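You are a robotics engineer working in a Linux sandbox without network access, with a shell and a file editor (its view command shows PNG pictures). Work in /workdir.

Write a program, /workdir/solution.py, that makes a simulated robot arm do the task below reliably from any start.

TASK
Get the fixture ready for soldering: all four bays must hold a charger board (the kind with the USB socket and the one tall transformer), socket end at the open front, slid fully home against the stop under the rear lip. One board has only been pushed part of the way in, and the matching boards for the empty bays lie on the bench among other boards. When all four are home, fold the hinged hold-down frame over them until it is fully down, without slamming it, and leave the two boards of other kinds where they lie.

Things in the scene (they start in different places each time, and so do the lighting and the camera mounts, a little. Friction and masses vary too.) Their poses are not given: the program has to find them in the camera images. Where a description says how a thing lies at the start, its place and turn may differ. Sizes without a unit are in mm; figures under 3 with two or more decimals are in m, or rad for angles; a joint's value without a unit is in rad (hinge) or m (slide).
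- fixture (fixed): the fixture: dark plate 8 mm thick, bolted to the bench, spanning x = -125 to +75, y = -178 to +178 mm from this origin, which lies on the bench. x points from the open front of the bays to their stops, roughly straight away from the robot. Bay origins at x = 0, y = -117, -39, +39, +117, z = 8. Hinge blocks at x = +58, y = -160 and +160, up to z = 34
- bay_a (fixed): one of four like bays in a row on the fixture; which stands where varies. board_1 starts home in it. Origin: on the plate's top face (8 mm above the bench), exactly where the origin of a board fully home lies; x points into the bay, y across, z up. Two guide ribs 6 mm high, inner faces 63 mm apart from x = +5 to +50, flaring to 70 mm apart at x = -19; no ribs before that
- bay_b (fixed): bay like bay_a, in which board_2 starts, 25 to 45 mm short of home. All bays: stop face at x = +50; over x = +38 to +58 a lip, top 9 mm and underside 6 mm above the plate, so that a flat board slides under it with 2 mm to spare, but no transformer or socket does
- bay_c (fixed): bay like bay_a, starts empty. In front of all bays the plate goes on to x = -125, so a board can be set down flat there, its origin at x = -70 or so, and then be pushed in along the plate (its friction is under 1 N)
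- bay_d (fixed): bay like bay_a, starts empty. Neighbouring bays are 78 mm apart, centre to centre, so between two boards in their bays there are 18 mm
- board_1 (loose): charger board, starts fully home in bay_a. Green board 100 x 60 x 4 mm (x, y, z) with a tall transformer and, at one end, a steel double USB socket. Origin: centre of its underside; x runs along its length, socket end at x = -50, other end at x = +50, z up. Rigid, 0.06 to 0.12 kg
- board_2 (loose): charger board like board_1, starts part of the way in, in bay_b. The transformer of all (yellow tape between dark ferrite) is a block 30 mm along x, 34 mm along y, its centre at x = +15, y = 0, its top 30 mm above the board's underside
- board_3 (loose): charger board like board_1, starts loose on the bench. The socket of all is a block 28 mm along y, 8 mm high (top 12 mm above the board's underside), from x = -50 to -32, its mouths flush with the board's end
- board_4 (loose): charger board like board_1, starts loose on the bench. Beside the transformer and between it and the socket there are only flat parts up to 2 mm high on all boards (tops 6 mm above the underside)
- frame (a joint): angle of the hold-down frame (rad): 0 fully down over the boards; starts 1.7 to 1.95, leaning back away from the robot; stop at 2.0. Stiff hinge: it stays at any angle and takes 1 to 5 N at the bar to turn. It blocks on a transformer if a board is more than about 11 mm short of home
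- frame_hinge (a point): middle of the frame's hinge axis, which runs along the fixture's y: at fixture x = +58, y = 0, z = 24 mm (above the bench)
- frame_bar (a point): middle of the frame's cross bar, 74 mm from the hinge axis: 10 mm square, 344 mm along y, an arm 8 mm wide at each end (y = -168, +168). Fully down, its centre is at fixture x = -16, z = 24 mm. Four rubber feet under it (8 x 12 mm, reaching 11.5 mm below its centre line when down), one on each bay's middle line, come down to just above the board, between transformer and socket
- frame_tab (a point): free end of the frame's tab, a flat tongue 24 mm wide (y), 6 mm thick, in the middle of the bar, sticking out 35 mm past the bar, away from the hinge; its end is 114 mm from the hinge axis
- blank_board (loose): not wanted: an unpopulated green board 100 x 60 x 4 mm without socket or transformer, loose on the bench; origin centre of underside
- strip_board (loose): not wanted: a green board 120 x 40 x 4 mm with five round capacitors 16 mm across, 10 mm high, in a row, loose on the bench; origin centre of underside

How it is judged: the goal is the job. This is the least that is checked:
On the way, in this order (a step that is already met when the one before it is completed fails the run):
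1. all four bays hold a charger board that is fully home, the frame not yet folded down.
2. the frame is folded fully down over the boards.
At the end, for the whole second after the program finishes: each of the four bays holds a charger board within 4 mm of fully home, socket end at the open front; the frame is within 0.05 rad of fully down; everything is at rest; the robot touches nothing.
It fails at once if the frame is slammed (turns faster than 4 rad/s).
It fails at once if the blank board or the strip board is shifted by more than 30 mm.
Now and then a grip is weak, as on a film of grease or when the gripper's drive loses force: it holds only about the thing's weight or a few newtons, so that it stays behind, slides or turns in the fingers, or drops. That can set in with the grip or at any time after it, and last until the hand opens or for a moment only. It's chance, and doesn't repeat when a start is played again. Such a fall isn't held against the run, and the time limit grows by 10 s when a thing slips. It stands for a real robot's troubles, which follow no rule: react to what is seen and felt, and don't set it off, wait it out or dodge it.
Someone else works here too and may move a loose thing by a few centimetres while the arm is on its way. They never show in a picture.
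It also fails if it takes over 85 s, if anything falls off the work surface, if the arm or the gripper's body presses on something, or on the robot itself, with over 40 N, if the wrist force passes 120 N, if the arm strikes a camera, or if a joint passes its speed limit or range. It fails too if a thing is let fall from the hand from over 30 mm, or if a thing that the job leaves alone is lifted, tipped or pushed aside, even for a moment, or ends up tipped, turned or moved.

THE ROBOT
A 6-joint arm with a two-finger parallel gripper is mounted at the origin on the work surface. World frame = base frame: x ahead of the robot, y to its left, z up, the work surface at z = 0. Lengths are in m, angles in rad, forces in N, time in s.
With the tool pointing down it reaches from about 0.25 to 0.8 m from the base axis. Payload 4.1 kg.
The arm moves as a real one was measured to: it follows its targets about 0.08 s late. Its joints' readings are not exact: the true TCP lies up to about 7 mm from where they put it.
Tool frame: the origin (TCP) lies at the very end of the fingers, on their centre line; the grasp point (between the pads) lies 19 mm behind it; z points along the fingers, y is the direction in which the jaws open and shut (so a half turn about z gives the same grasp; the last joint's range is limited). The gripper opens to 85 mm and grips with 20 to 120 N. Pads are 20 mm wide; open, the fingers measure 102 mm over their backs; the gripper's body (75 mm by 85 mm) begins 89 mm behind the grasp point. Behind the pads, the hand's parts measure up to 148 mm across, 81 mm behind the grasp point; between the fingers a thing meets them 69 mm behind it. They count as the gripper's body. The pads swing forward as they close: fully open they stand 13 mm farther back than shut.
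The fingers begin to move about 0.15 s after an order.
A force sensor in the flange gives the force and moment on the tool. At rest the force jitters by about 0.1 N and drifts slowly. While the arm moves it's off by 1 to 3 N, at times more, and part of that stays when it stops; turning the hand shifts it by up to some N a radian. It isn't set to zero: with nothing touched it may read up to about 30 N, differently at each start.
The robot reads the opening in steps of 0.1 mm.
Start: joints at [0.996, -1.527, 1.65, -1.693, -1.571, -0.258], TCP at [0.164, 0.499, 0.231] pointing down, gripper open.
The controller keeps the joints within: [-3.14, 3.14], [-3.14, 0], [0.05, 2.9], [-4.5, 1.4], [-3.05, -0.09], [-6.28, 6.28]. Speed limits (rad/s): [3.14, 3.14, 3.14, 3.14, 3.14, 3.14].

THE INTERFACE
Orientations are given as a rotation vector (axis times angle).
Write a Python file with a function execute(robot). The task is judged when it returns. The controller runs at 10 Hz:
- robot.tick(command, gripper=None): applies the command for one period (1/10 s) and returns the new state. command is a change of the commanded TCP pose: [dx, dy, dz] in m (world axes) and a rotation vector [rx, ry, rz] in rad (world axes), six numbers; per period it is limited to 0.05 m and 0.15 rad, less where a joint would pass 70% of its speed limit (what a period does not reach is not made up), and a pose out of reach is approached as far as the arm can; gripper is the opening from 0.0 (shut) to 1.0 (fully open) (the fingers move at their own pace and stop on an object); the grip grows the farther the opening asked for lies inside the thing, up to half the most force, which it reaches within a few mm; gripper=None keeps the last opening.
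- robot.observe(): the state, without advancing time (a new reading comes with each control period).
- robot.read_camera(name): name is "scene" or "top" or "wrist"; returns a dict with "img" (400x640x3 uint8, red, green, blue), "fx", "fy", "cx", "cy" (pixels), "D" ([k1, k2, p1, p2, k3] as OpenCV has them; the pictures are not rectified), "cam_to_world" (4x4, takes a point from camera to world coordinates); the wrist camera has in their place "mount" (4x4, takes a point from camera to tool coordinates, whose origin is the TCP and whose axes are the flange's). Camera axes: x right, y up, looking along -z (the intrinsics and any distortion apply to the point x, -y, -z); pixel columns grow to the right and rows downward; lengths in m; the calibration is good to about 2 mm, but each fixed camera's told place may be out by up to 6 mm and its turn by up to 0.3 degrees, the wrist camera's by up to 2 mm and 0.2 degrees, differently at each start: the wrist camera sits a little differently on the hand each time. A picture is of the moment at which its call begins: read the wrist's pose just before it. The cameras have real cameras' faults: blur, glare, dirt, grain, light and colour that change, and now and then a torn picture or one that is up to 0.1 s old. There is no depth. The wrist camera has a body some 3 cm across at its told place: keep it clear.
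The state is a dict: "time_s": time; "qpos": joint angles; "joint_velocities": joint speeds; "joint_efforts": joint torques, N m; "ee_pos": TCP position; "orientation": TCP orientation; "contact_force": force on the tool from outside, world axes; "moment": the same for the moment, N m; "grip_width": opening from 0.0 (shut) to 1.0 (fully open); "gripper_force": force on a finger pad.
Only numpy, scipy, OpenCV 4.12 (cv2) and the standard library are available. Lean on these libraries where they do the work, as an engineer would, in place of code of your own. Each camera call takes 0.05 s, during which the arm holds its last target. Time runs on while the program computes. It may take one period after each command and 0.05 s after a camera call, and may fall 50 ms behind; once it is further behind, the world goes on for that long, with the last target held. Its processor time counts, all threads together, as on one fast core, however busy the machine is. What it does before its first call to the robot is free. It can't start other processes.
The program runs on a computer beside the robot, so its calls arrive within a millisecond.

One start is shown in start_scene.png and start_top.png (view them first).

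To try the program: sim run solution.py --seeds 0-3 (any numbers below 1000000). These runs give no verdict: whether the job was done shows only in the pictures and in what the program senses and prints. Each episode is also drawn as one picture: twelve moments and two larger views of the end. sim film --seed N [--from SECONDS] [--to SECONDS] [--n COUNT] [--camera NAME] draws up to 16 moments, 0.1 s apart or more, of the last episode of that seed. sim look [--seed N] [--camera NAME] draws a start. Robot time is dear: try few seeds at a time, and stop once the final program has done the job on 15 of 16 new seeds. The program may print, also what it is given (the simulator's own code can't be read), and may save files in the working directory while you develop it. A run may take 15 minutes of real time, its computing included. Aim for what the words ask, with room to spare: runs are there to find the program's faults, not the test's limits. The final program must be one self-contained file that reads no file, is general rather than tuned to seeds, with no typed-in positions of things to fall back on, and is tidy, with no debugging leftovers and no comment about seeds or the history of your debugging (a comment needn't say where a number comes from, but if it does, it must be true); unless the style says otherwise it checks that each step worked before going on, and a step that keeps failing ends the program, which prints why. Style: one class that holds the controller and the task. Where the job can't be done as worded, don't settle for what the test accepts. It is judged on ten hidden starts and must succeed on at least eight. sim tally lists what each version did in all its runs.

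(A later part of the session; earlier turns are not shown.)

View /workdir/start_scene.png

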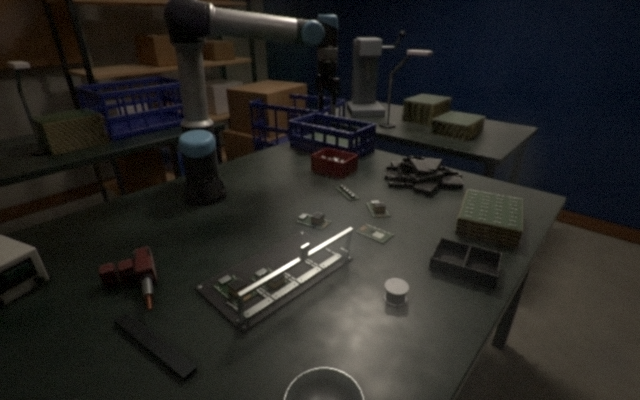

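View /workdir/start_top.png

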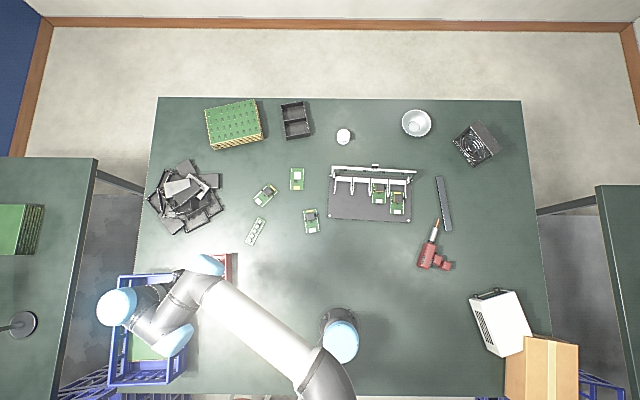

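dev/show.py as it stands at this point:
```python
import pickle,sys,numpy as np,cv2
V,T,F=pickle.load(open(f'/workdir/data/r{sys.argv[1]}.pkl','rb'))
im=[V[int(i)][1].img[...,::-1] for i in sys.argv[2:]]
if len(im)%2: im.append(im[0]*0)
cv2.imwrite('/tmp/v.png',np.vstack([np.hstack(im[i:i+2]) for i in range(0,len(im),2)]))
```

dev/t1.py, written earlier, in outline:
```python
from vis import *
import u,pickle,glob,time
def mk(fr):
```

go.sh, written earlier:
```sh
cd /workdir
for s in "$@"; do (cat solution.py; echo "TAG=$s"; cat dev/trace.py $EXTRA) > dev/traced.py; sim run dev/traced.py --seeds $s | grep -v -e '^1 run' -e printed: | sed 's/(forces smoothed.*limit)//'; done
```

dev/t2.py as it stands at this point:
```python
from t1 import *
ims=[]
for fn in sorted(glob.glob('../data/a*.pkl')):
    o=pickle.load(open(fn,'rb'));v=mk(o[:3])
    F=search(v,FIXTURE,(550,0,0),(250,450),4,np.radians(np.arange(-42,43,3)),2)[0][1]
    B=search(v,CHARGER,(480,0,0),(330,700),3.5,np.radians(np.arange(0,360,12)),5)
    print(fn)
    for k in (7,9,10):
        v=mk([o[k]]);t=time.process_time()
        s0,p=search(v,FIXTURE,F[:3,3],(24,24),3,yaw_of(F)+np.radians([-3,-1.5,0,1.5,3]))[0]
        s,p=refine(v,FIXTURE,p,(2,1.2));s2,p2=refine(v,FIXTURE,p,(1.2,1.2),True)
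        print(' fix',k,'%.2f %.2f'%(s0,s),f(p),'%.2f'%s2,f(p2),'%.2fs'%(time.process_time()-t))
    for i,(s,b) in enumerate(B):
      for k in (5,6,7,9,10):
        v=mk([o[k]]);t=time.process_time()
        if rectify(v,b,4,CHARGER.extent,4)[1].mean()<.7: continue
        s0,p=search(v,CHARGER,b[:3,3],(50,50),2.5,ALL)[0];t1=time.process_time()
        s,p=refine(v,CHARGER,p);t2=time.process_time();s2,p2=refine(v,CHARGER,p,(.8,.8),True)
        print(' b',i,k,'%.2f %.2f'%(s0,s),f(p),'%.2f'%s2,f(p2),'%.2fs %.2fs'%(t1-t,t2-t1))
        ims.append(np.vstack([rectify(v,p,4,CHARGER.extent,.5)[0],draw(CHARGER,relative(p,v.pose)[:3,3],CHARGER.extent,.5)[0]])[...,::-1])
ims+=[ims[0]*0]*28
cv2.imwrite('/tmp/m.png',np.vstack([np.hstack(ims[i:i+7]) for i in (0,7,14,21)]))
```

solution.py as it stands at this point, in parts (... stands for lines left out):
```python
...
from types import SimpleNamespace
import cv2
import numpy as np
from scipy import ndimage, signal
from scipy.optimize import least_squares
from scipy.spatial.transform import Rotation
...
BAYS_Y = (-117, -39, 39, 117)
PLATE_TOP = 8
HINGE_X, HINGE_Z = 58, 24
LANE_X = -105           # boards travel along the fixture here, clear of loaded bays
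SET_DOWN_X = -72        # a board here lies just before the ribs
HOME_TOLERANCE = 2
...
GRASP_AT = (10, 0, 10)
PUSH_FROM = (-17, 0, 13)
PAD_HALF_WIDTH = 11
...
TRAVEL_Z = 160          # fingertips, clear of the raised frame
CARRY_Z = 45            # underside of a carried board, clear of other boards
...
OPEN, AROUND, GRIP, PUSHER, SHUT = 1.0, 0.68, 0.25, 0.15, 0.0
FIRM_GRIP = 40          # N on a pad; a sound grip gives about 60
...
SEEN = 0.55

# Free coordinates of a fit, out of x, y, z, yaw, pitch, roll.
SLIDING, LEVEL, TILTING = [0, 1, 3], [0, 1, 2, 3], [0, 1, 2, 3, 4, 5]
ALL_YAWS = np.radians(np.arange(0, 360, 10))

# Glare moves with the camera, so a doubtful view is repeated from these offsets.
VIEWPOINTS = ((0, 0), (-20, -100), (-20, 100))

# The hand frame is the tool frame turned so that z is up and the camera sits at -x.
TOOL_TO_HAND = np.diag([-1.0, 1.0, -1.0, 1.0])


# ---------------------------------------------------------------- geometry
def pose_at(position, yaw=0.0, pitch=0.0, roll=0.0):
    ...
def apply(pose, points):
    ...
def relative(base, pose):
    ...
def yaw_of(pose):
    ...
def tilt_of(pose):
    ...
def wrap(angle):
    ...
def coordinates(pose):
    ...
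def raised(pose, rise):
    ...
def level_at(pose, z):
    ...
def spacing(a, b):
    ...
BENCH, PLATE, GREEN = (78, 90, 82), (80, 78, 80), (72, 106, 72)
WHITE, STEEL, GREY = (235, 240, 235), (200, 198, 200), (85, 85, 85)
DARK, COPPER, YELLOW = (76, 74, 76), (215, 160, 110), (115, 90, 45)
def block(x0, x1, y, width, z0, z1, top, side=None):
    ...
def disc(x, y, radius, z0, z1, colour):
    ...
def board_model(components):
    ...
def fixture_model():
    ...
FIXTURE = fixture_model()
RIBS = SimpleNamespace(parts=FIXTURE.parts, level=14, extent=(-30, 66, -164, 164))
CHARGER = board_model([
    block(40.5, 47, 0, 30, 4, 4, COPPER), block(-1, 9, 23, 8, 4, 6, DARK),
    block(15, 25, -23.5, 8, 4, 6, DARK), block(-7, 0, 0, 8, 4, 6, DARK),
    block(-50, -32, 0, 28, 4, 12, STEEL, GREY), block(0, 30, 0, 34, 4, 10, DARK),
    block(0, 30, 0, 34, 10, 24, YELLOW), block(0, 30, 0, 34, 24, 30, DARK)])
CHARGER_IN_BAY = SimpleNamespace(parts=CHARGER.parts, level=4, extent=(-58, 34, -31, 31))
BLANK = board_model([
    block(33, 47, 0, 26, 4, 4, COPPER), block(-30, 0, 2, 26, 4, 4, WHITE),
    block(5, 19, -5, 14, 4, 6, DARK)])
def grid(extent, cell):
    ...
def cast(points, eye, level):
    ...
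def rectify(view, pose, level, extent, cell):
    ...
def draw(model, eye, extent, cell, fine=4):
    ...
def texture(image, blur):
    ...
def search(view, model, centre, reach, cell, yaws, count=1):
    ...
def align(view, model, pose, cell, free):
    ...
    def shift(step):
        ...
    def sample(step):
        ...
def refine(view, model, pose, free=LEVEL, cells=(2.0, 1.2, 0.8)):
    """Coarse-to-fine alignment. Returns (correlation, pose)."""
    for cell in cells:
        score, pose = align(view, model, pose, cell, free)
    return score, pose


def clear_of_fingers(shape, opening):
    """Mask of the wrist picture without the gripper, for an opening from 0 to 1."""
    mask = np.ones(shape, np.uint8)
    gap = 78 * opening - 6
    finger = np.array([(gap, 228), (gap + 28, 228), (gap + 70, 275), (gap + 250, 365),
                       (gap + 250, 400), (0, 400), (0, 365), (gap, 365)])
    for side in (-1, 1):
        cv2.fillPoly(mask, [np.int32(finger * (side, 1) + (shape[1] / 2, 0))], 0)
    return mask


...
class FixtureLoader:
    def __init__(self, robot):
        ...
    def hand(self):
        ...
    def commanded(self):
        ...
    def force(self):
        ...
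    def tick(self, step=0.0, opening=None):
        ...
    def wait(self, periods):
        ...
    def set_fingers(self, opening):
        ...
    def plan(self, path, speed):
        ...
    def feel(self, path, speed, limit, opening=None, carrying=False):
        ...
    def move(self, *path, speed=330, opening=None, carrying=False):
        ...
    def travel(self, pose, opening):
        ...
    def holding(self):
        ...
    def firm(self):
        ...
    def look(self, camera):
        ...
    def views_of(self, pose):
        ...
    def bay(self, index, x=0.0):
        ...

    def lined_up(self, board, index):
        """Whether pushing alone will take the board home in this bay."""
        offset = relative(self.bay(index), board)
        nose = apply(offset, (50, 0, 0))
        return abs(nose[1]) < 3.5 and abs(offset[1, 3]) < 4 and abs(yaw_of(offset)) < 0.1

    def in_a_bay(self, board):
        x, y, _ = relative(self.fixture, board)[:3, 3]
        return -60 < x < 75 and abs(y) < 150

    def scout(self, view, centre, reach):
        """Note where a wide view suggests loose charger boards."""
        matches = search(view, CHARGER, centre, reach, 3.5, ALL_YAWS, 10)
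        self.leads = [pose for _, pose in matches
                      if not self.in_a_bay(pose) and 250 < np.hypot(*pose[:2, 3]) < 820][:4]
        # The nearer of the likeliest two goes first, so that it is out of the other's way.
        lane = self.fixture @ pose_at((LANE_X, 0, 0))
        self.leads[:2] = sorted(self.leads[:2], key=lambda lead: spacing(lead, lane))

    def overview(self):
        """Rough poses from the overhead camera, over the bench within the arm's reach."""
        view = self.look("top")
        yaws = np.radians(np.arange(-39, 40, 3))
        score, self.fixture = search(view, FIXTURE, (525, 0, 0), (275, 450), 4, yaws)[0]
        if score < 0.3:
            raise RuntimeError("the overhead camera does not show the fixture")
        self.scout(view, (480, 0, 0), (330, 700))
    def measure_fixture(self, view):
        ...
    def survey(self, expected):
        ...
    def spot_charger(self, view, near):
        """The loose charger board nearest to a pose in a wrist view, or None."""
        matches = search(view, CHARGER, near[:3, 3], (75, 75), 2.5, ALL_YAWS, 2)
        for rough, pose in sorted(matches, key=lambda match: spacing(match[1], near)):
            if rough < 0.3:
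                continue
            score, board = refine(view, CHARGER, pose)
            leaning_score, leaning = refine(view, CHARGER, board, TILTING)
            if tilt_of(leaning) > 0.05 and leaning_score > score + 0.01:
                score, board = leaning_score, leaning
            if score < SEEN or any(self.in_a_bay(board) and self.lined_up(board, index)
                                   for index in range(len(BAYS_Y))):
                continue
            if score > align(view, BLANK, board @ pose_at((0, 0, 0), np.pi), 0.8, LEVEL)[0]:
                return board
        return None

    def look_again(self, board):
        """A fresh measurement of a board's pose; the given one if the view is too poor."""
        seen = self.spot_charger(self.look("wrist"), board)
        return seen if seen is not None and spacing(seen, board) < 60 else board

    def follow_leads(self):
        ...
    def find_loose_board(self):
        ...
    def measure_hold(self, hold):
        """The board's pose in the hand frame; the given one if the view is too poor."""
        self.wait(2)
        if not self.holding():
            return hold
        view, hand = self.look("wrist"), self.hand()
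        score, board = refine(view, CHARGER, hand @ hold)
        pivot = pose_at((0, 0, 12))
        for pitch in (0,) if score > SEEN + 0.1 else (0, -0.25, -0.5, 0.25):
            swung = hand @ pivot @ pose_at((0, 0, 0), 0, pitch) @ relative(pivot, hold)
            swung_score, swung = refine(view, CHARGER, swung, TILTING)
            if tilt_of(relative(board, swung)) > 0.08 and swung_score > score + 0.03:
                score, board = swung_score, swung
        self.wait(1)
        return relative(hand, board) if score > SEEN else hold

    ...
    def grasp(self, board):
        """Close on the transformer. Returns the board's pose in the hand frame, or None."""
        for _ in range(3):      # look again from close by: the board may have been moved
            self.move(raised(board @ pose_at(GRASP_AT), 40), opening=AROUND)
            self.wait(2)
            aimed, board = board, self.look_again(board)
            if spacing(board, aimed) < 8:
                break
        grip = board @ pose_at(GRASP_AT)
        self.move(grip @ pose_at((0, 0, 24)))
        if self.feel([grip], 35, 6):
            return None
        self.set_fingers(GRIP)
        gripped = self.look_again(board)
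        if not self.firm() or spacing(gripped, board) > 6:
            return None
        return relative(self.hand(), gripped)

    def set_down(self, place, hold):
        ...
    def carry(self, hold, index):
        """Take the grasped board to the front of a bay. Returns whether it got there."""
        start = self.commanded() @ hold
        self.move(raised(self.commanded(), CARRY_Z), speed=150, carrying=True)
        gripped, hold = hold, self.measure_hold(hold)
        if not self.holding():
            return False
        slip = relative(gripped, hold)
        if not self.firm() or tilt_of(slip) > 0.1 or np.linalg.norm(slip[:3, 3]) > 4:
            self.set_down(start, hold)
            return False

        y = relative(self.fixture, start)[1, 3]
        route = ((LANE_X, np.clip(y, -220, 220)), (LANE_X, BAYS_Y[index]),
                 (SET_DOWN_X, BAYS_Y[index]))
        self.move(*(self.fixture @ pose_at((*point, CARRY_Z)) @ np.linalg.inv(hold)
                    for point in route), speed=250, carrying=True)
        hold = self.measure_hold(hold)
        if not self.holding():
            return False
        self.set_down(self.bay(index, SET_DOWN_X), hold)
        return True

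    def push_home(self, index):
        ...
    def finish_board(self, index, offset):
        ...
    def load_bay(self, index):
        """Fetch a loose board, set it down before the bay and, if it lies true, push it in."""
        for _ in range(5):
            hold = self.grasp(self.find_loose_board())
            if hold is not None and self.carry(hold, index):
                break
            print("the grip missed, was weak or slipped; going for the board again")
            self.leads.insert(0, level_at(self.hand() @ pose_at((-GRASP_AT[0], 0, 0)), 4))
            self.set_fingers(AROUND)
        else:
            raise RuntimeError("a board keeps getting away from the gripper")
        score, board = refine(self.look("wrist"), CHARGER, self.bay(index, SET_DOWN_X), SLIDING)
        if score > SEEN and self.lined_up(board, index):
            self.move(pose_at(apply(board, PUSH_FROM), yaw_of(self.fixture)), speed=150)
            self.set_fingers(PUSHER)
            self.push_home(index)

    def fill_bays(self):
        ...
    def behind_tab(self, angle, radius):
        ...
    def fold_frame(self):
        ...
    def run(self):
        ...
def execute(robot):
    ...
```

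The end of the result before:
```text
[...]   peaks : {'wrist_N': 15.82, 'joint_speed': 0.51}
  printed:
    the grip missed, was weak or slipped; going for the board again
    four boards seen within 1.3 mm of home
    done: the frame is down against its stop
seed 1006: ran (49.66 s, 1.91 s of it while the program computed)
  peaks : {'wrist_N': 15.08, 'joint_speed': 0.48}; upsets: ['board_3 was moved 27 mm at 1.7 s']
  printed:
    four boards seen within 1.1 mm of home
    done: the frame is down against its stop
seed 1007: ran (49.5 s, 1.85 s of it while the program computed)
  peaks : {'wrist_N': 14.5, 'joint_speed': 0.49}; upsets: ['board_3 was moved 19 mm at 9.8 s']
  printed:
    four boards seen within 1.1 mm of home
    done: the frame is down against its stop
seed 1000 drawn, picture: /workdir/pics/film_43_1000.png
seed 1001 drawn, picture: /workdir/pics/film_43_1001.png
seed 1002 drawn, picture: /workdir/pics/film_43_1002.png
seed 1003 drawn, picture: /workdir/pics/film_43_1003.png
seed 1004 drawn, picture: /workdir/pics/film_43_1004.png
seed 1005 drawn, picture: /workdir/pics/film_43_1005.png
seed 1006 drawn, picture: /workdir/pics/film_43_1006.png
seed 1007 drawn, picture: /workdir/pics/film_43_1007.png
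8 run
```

```bash
cd /workdir; cat > dev/sheet.py <<'E'
import cv2,sys,glob,subprocess,numpy as np
rows=[]
for s in range(int(sys.argv[1]),int(sys.argv[2])+1):
    f=cv2.imread(sorted(glob.glob(f'pics/film_*_{s}.png'))[0]);e=f[675:]
    p=subprocess.run(f'sim look --seed {s} --camera top',shell=True,capture_output=True,text=True).stdout.split()[-1]
    st=cv2.resize(cv2.imread(p)[110:310,170:470],(330,220))
    w=cv2.resize(e[120:380,20:580],(400,220));t=cv2.resize(e[124:349,731:1069],(330,220))
    r=np.hstack([st,t,w]);cv2.putText(r,str(s),(2,16),0,.6,(0,255,255),2);rows.append(r)
cv2.imwrite('/tmp/s.png',np.hstack([np.vstack(rows[:4]),np.vstack(rows[4:])]))
E
python3 dev/sheet.py 1000 1007
```

View /tmp/s.png

View /workdir/pics/film_43_1005.png

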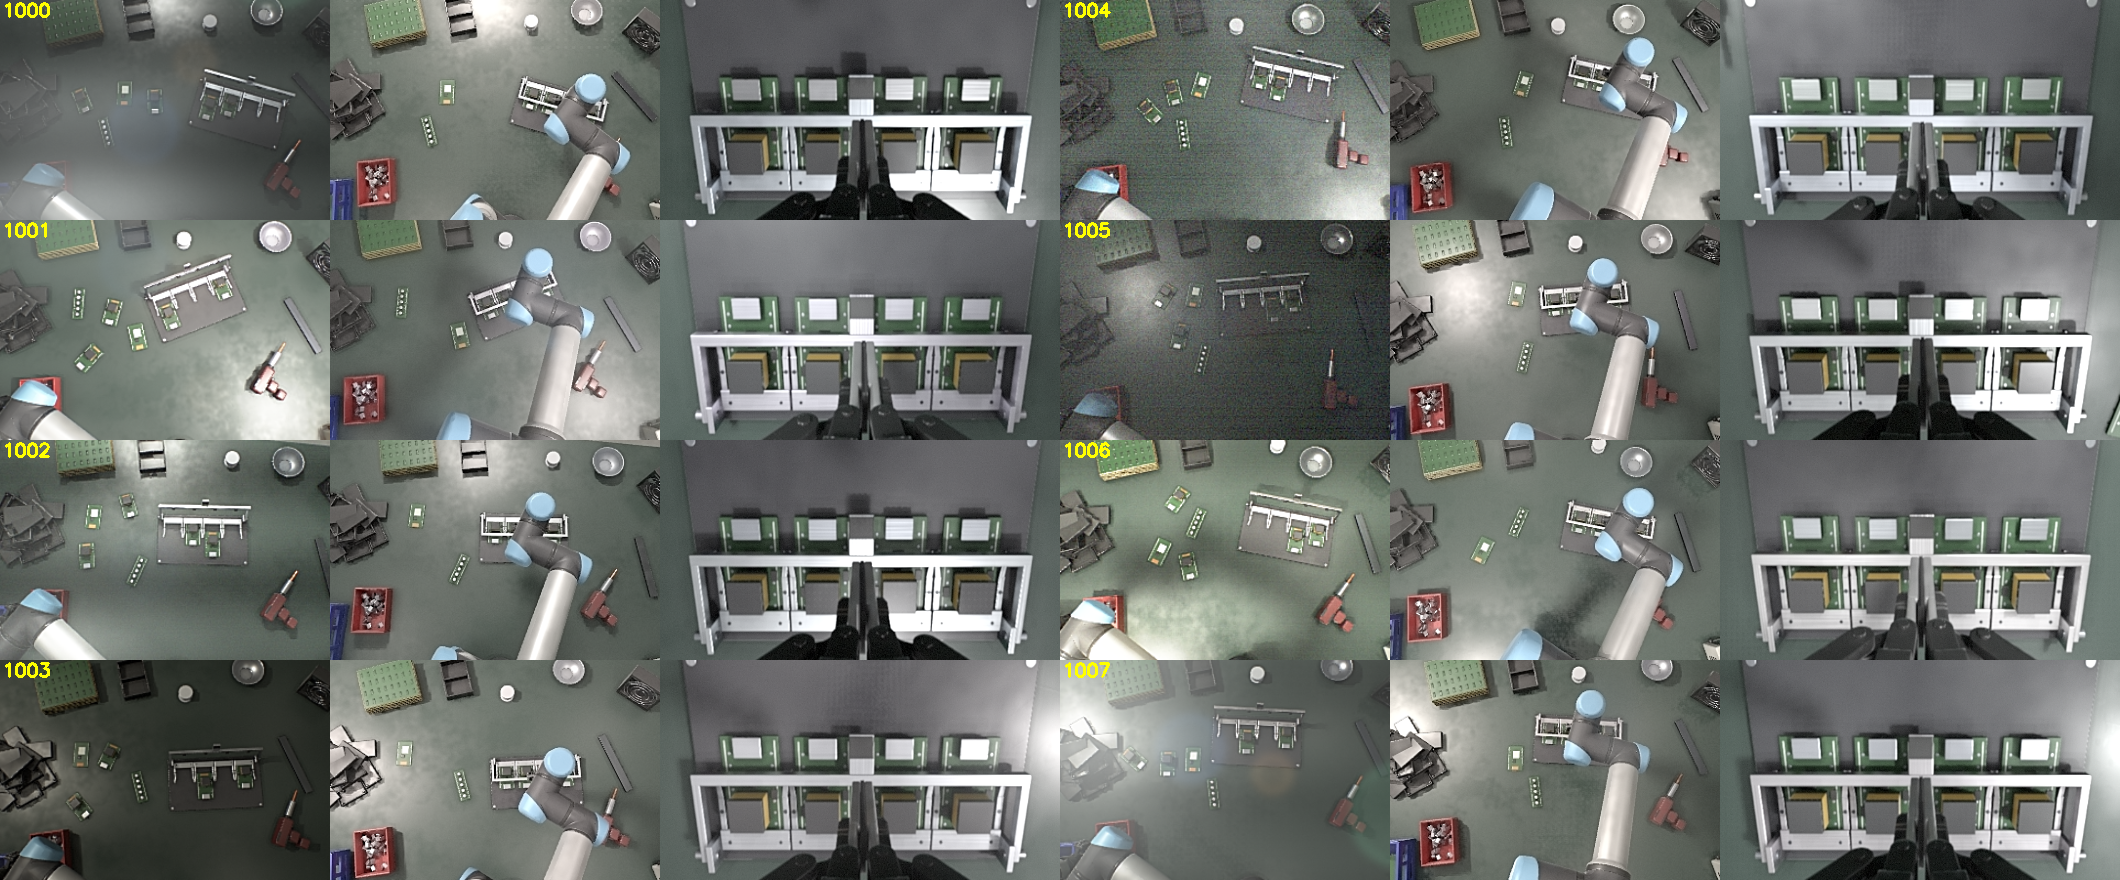

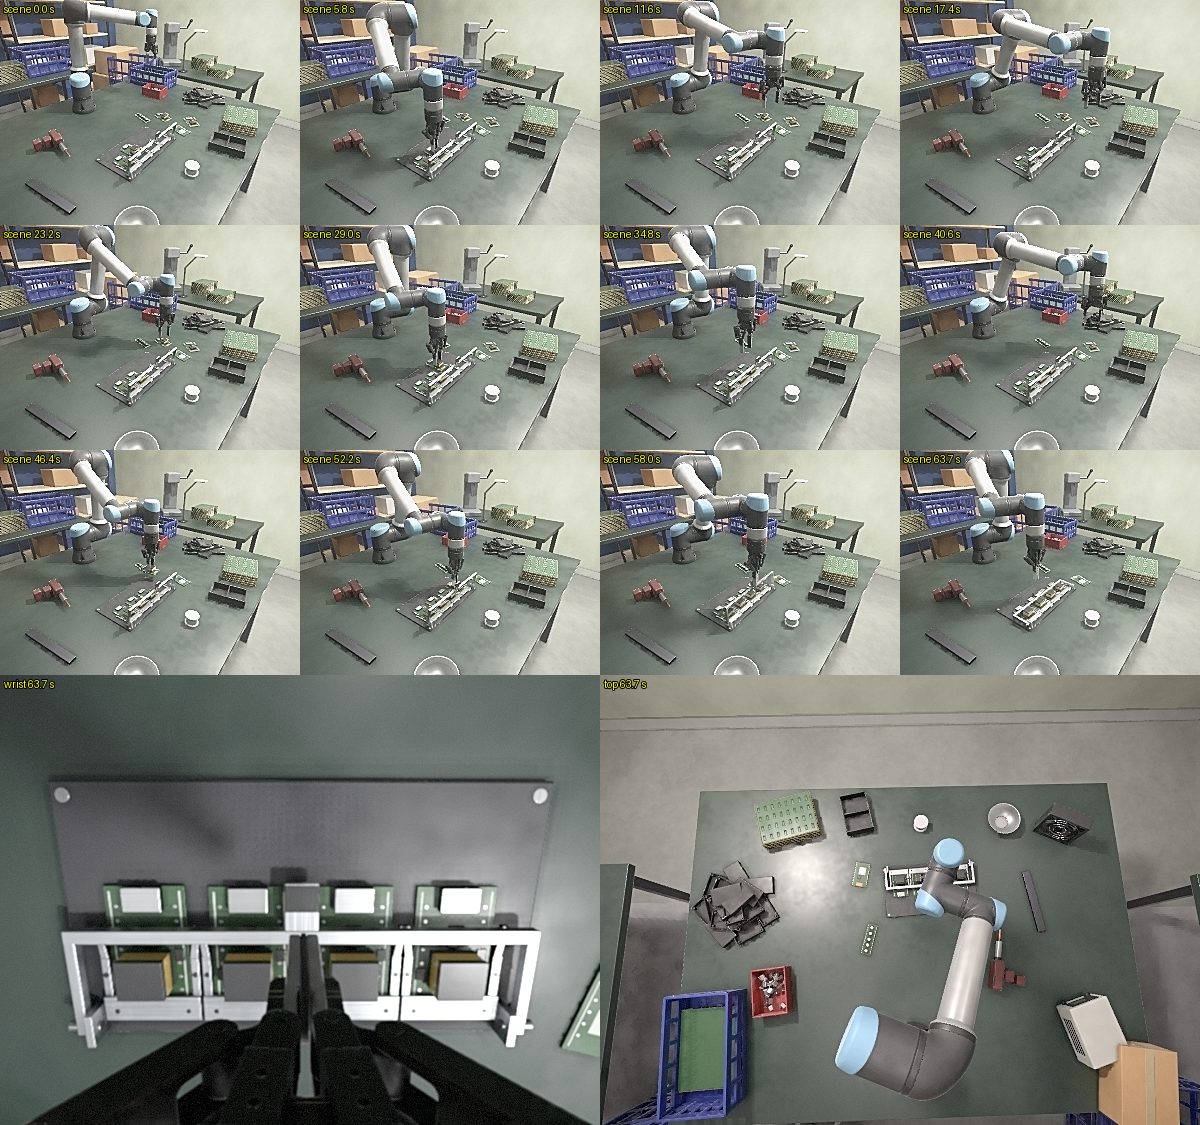

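```bash
cd /workdir; sim film --seed 1005 --from 9 --to 24 --n 16; bash dev/go.sh 1005; grep -v -E 'bay|FIX' data/log1005.txt
```

```text
picture: /workdir/pics/part_0_1005.png
seed 1005: ran (64.12 s, 3.77 s of it while the program computed)
  peaks : {'wrist_N': 15.41, 'joint_speed': 0.51}
    the grip missed, was weak or slipped; going for the board again
    four boards seen within 1.3 mm of home
    done: the frame is down against its stop
     55.2 SURVEY 0:(-1.1 -0.0 0.0|-0.2 0.0 0.0) 1:(-0.5 -0.2 0.0|-0.2 0.0 0.0) 2:(-0.5 -0.5 0.0|0.1 0.0 0.0) 3:(-0.3 -1.3 0.0|0.0 0.0 0.0) w1.000 g0
     62.0   feel v 5 lim 7 True at (-38.8 -0.1 27.3|0.0 -0.0 -0.0) peak 14.4
seed 1005 drawn, picture: /workdir/pics/film_44_1005.png
  0.0 OVERVIEW None w1.000 g0
  3.3 SURVEY 0:(-1.1 0.0 0.0|-0.3 0.0 0.0) 1:(-33.4 -0.1 0.0|-0.3 0.0 0.0) w1.000 g0
  5.1   feel v 35 lim 6 False at (-50.4 -39.1 23.4|-0.0 -0.0 -0.0) peak 2.1
  5.9   feel v 60 lim 8 False at (-16.5 -39.0 21.0|0.0 -0.0 -0.0) peak 2.2
  7.1   feel v 7 lim 4 True at (-9.2 -39.1 21.0|-0.0 0.1 -0.0) peak 9.2
  7.3 PUSH_HOME None w0.150 g0
  8.6 SURVEY 0:(-1.0 -0.0 0.0|-0.3 0.0 0.0) 1:(-0.3 -0.2 0.0|-0.3 0.0 0.0) w1.000 g0
 10.1     refine v3 chg 0.52 (633.7 182.1 5.4|-11.3 0.0 0.0)
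 10.1     refine v3 chg 0.54 (633.5 182.1 6.3|-11.4 -4.4 1.1)
 11.2     refine v4 chg 0.44 (634.5 181.9 1.9|-11.0 0.0 0.0)
 11.2     refine v4 chg 0.47 (634.6 182.7 1.4|-10.5 2.1 5.1)
 11.2     refine v4 chg 0.24 (553.9 205.3 19.4|152.5 0.0 0.0)
 11.2     refine v4 chg 0.38 (549.9 196.8 35.4|159.1 -25.7 18.7)
 12.7     refine v5 chg 0.52 (633.4 182.6 4.6|-11.5 0.0 0.0)
 12.7     refine v5 chg 0.52 (633.6 181.9 2.2|-11.9 1.0 -2.3)
 12.7     refine v5 chg 0.56 (679.9 173.0 4.3|-11.4 0.0 0.0)
 12.7     refine v5 chg 0.57 (679.1 172.1 0.4|-12.6 4.1 -1.5)
 12.7 FIND_LOOSE_BOARD (679.1 172.1 0.4|-12.6 4.1 -1.5) w1.000 g0
 14.0     refine v6 chg 0.52 (633.3 182.0 5.3|-11.3 0.0 0.0)
 14.0     refine v6 chg 0.51 (633.3 182.0 5.4|-11.3 0.6 0.7)
 15.3   feel v 35 lim 6 False at (109.7 251.6 7.4|-15.7 4.1 -1.5) peak 1.8
 15.7     refine v7 chg 0.57 (633.2 182.1 5.3|-11.4 0.0 0.0)
 15.7     refine v7 chg 0.58 (633.1 182.0 5.3|-11.4 -0.5 0.3)
 15.7 GRASP None w0.263 g0
 17.5     refine v8 chg 0.31 (691.6 170.6 6.5|-10.8 0.0 0.0)
 17.5     refine v8 chg 0.41 (684.0 171.9 -6.0|-11.4 27.9 3.4)
 17.5     refine v8 chg 0.54 (633.7 182.1 6.2|-11.4 0.0 0.0)
 17.5     refine v8 chg 0.53 (633.8 182.1 6.6|-11.4 -0.6 3.7)
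 18.7     refine v9 chg 0.50 (633.8 181.0 6.3|-11.1 0.0 0.0)
 18.7     refine v9 chg 0.50 (634.4 181.2 5.9|-11.8 -3.1 2.3)
 20.1     refine v10 chg 0.28 (687.1 171.7 4.1|-11.1 0.0 0.0)
 20.1     refine v10 chg 0.41 (685.0 165.7 -16.7|-18.7 25.1 -10.5)
 20.1     refine v10 chg 0.47 (633.5 182.8 4.7|-11.6 0.0 0.0)
 20.1     refine v10 chg 0.43 (633.5 183.9 8.5|-11.2 -1.7 1.6)
 21.6     refine v11 chg 0.73 (471.5 242.1 5.5|-12.9 0.0 0.0)
 21.6     refine v11 chg 0.72 (471.7 242.0 4.8|-12.9 -0.2 -0.1)
 21.6 FIND_LOOSE_BOARD (471.5 242.1 5.5|-12.9 0.0 0.0) w1.000 g0
 22.7     refine v12 chg 0.80 (471.2 242.0 4.5|-13.0 0.0 0.0)
 22.7     refine v12 chg 0.80 (471.3 242.0 4.5|-13.0 -0.3 0.4)
 24.0   feel v 35 lim 6 False at (-95.1 332.5 12.3|-16.1 -0.0 -0.0) peak 1.6
 24.5     refine v13 chg 0.83 (471.9 242.8 4.4|-13.0 0.0 0.0)
 24.5     refine v13 chg 0.83 (471.9 242.8 4.3|-13.0 0.1 -0.3)
 24.5 GRASP (-10.0 0.6 -10.7|0.0 0.1 -0.0) w0.353 g61
 25.6     refine v14 chg 0.83 (471.3 242.6 48.7|-13.0 0.1 -0.0)
 25.6     refine v14 chg 0.83 (471.4 242.6 48.5|-13.1 -0.1 -0.1)
 25.9 MEASURE_HOLD (-10.0 0.6 -10.8|0.0 0.1 -0.0) w0.353 g60
 27.8     refine v15 chg 0.85 (519.8 -52.0 49.4|3.1 0.0 0.0)
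 27.8     refine v15 chg 0.85 (519.8 -52.0 49.4|3.1 -0.1 -0.2)
 28.0 MEASURE_HOLD (-10.0 0.6 -10.9|0.0 0.1 -0.0) w0.353 g60
 28.8   feel v 60 lim 6 False at (-62.1 38.4 24.1|-0.0 -0.1 0.1) peak 2.0
 29.7   feel v 7 lim 2.50 True at (-61.7 38.2 18.8|-0.0 -0.1 0.0) peak 6.2
 30.1 CARRY True w0.680 g0
 30.1     refine v16 chg 0.79 (519.8 -52.2 12.6|3.1 0.0 0.0)
 32.7   feel v 60 lim 8 False at (-16.4 39.0 21.0|0.0 -0.0 -0.0) peak 1.7
 33.9   feel v 7 lim 4 True at (-9.0 39.0 21.0|-0.0 0.1 -0.0) peak 6.4
 34.1 PUSH_HOME None w0.150 g0
 35.4 SURVEY 0:(-1.2 -0.1 0.0|-0.3 0.0 0.0) 1:(-0.5 -0.2 0.0|-0.3 0.0 0.0) 2:(-0.3 -0.5 0.0|0.1 0.0 0.0) w1.000 g0
 36.5     refine v18 chg 0.33 (522.8 -207.0 -4.3|-179.0 0.0 0.0)
 36.5     refine v18 chg 0.33 (514.4 -208.6 27.2|-178.5 -22.2 3.1)
 39.0     refine v20 chg 0.31 (519.9 -135.2 -2.1|-173.1 0.0 0.0)
 39.0     refine v20 chg 0.34 (511.8 -130.4 22.7|-178.9 -17.1 4.5)
 41.0     refine v21 chg 0.75 (634.4 301.6 4.9|-33.0 0.0 0.0)
 41.0     refine v21 chg 0.75 (634.4 301.5 5.1|-33.1 -0.7 -0.2)
 41.0 FIND_LOOSE_BOARD (634.4 301.6 4.9|-33.0 0.0 0.0) w1.000 g0
 42.0     refine v22 chg 0.84 (634.1 301.3 4.9|-33.1 0.0 0.0)
 42.0     refine v22 chg 0.84 (634.1 301.3 4.8|-33.1 -0.2 -0.0)
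 43.3   feel v 35 lim 6 False at (69.1 380.0 12.9|-36.2 -0.0 0.0) peak 1.7
 43.8     refine v23 chg 0.87 (634.9 302.0 4.9|-33.0 0.0 0.0)
 43.8     refine v23 chg 0.87 (634.8 301.9 4.7|-33.1 -0.0 -0.6)
 43.8 GRASP (-9.9 0.7 -10.6|0.1 0.0 -0.1) w0.353 g61
 44.9     refine v24 chg 0.87 (634.5 301.8 49.2|-33.1 0.0 -0.1)
 44.9     refine v24 chg 0.87 (634.4 301.9 49.4|-33.1 0.3 -0.6)
 45.2 MEASURE_HOLD (-9.9 0.6 -10.6|0.0 0.0 -0.1) w0.353 g61
 47.3     refine v25 chg 0.86 (515.6 25.7 49.3|3.1 0.0 0.0)
 47.3     refine v25 chg 0.86 (515.7 25.6 49.2|3.0 -0.2 -0.4)
 47.5 MEASURE_HOLD (-9.9 0.7 -10.6|-0.0 0.0 -0.1) w0.353 g61
 48.3   feel v 60 lim 6 False at (-62.2 116.4 23.8|0.0 -0.0 0.1) peak 1.1
 49.2   feel v 7 lim 2.50 True at (-61.7 116.2 18.7|0.0 -0.1 0.0) peak 8.2
 49.6 CARRY True w0.680 g0
 49.6     refine v26 chg 0.82 (515.9 25.3 12.3|3.1 0.0 0.0)
 52.2   feel v 60 lim 8 False at (-16.4 117.0 21.0|0.0 -0.0 -0.0) peak 2.0
 53.5   feel v 7 lim 4 True at (-8.7 117.0 21.0|-0.0 0.1 -0.0) peak 13.0
 53.7 PUSH_HOME None w0.150 g0
 55.2 SURVEY 0:(-1.1 -0.0 0.0|-0.2 0.0 0.0) 1:(-0.5 -0.2 0.0|-0.2 0.0 0.0) 2:(-0.5 -0.5 0.0|0.1 0.0 0.0) 3:(-0.3 -1.3 0.0|0.0 0.0 0.0) w1.000 g0
 60.4   feel v 70 lim 20 False at (-38.2 -0.0 35.1|-0.0 -0.0 0.0) peak 4.3
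 62.0   feel v 5 lim 7 True at (-38.8 -0.1 27.3|0.0 -0.0 -0.0) peak 14.4
 62.5 FOLD_FRAME None w0.000 g0
```

```bash
cd /workdir; python3 dev/show.py 1005 3 5 6 7; cat > /tmp/a.py <<'E'
import pickle,sys;sys.path.insert(0,'/workdir')
from solution import *
V,T,F=pickle.load(open('data/r1005.pkl','rb'))
for k,p in ((5,pose_at((679.9,173,4.3),-.2)),(3,pose_at((633.5,182,5),-.198)),(7,pose_at((633.2,182,5.3),-.198))):
    v=V[k][1];print(k,rectify(v,p,4,CHARGER.extent,2)[1].mean(),refine(v,CHARGER,p)[0],refine(v,BLANK,p@pose_at((0,0,0),np.pi))[0])
E
python3 /tmp/a.py
```

View /tmp/v.png

```text
5 0.5412885662431942 0.5624998355481143 0.5348246973141499
3 1.0 0.5240304546145501 0.8179521512714495
7 0.9446460980036298 0.5627350896452877 0.9316919621042523
```

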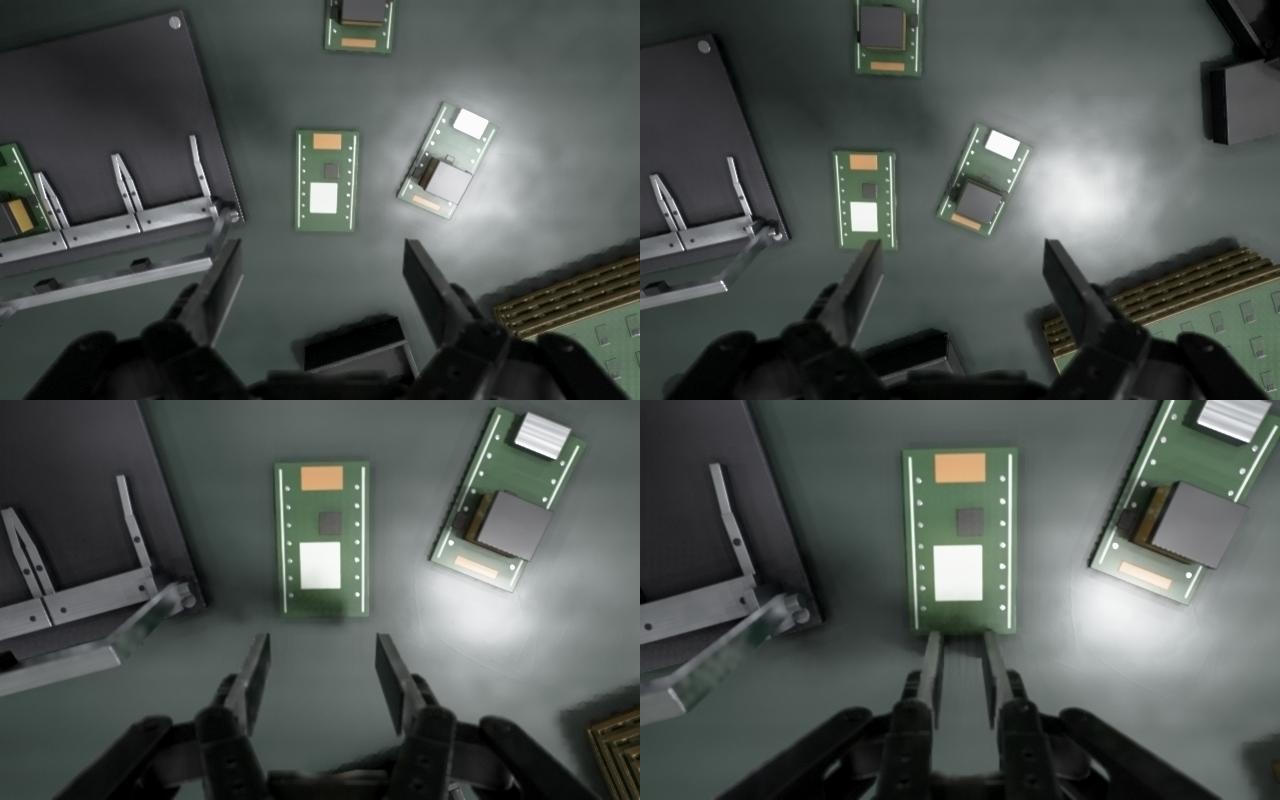

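```bash
cd /workdir; python3 - <<'E'
s=open('solution.py').read()
def rep(a,b):
    global s
    assert s.count(a)==1,(s.count(a),a); s=s.replace(a,b)
def between(a,b,new):
    global s
    i=s.index(a);j=s.index(b,i);s=s[:i]+new+s[j:]
rep('((0, 0), (-20, -100), (-20, 100))','((0, 0), (10, -100), (10, 100))')
rep('''def clear_of_fingers''','''def confirm_charger(view, pose):
    """The exact pose of a roughly placed loose charger board; None if it may not be one."""
    score, board = refine(view, CHARGER, pose)
    leaning_score, leaning = refine(view, CHARGER, board, TILTING)
    if tilt_of(leaning) > 0.05 and leaning_score > score + 0.01:
        score, board = leaning_score, leaning
    # The blank board has the same outline and print, and a part of it can pass for a
    # socket end, so the more is hidden, the better the rest must match.
    hidden = 1 - rectify(view, board, CHARGER.level, CHARGER.extent, 4)[1].mean()
    as_blank, _ = align(view, BLANK, board @ pose_at((0, 0, 0), np.pi), 0.8, LEVEL)
    return board if hidden < 0.6 and score > max(0.62 + 0.3 * hidden, as_blank) else None


def clear_of_fingers''')
between('    def in_a_bay','        # The nearer of','''    def in_a_bay(self, board):
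        return (relative(self.fixture, board)[0, 3] > -60
                and any(self.lined_up(board, index) for index in range(len(BAYS_Y))))

    def on_plate(self, board):
        x, y, _ = relative(self.fixture, board)[:3, 3]
        return -125 < x < 75 and abs(y) < 178

    def scout(self, view, centre, reach):
        """Note where a wide view suggests charger boards on the bench."""
        blank_score, blank = search(view, BLANK, centre, reach, 3.5, ALL_YAWS)[0]
        matches = search(view, CHARGER, centre, reach, 3.5, ALL_YAWS, 12)
        self.leads = [pose for score, pose in matches
                      if 250 < np.hypot(*pose[:2, 3]) < 820 and not self.on_plate(pose)
                      and (spacing(pose, blank) > 60 or score > blank_score)][:4]
''')
between('        for rough, pose in sorted','    def look_again','''        for rough, pose in sorted(matches, key=lambda match: spacing(match[1], near)):
            board = confirm_charger(view, pose) if rough > 0.3 else None
            if board is not None and not self.in_a_bay(board):
                return board
        return None

''')
rep('''        if self.feel([grip], 35, 6):
            return None
''','''        if self.feel([grip], 35, 6):
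            print("the fingers touched something on the way down")
            return None
''')
rep('''        if not self.firm() or spacing(gripped, board) > 6:
            return None
''','''        if not self.holding() or spacing(gripped, board) > 6:
            print("the grip missed the transformer")
            return None
        if not self.firm():
            print("the grip is weak")
            return None
''')
rep('''        if not self.holding():
            return False
        slip =''','''        if not self.holding():
            print("the board slipped out while being lifted")
            return False
        slip =''')
rep('''> 4:
            self.set_down(start''','''> 4:
            print("the grip weakened or the board shifted in it; putting it back")
            self.set_down(start''')
rep('''        if not self.holding():
            return False
        self.set_down(self.bay''','''        if not self.holding():
            print("the board slipped out while being carried")
            return False
        self.set_down(self.bay''')
rep('''            print("the grip missed, was weak or slipped; going for the board again")
''','')
open('solution.py','w').write(s)
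E
cat > dev/t3.py <<'E'
import sys,pickle,glob;sys.path[:0]=['/workdir','/workdir/dev']
from t1 import mk
from solution import *
from multiprocessing import Pool
def top(fn):
    o=pickle.load(open(fn,'rb'));v=o[0][0][1] if '/r' in fn else mk(o[:3])
    L=FixtureLoader.__new__(FixtureLoader);L.look=lambda c:v;L.overview()
    return np.vstack([rectify(v,p,4,CHARGER.extent,1)[0] for p in L.leads[:2]])
def wr(fn):
    V,T,F=pickle.load(open(fn,'rb'));out=[]
    for t,v,h in V[1:-1]:
        for s,p in search(v,CHARGER,level_at(h,0)[:3,3],(170,250),3,ALL_YAWS,9):
            x,y,_=relative(F,p)[:3,3]
            if s<.25 or (-60<x<75 and abs(y)<150): continue
            sc,b=refine(v,CHARGER,p);ok=confirm_charger(v,p) is not None
            im,val=rectify(v,b,4,CHARGER.extent,1);out.append((sc-.62-.3*(1-val.mean()),ok,im*val[...,None]))
    return out
with Pool(4) as P:
    A=P.map(top,sorted(glob.glob('data/[atr]*.pkl')));W=sum(P.map(wr,glob.glob('data/r*.pkl')),[])
print(len(A),len(W),sum(w[1] for w in W));A+=[A[0]*0]*39
W.sort(key=lambda w:w[0])
def tile(l):
    o=[]
    for m,ok,im in l: im=im.copy();cv2.putText(im,'%.2f'%m,(2,12),0,.45,(255,255,0) if ok else (255,0,0));o.append(im)
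    return [np.hstack(o[i:i+13]) for i in range(0,39,13)]
cv2.imwrite('/tmp/m.png',np.vstack([np.hstack(A[i:i+13]) for i in (0,13,26)]+tile([w for w in W if w[1]][:39])+tile([w for w in W if not w[1]][::-1][:39]))[...,::-1])
E
OPENBLAS_NUM_THREADS=1 python3 dev/t3.py
```

View /tmp/m.png

```text
35 1096 214
```

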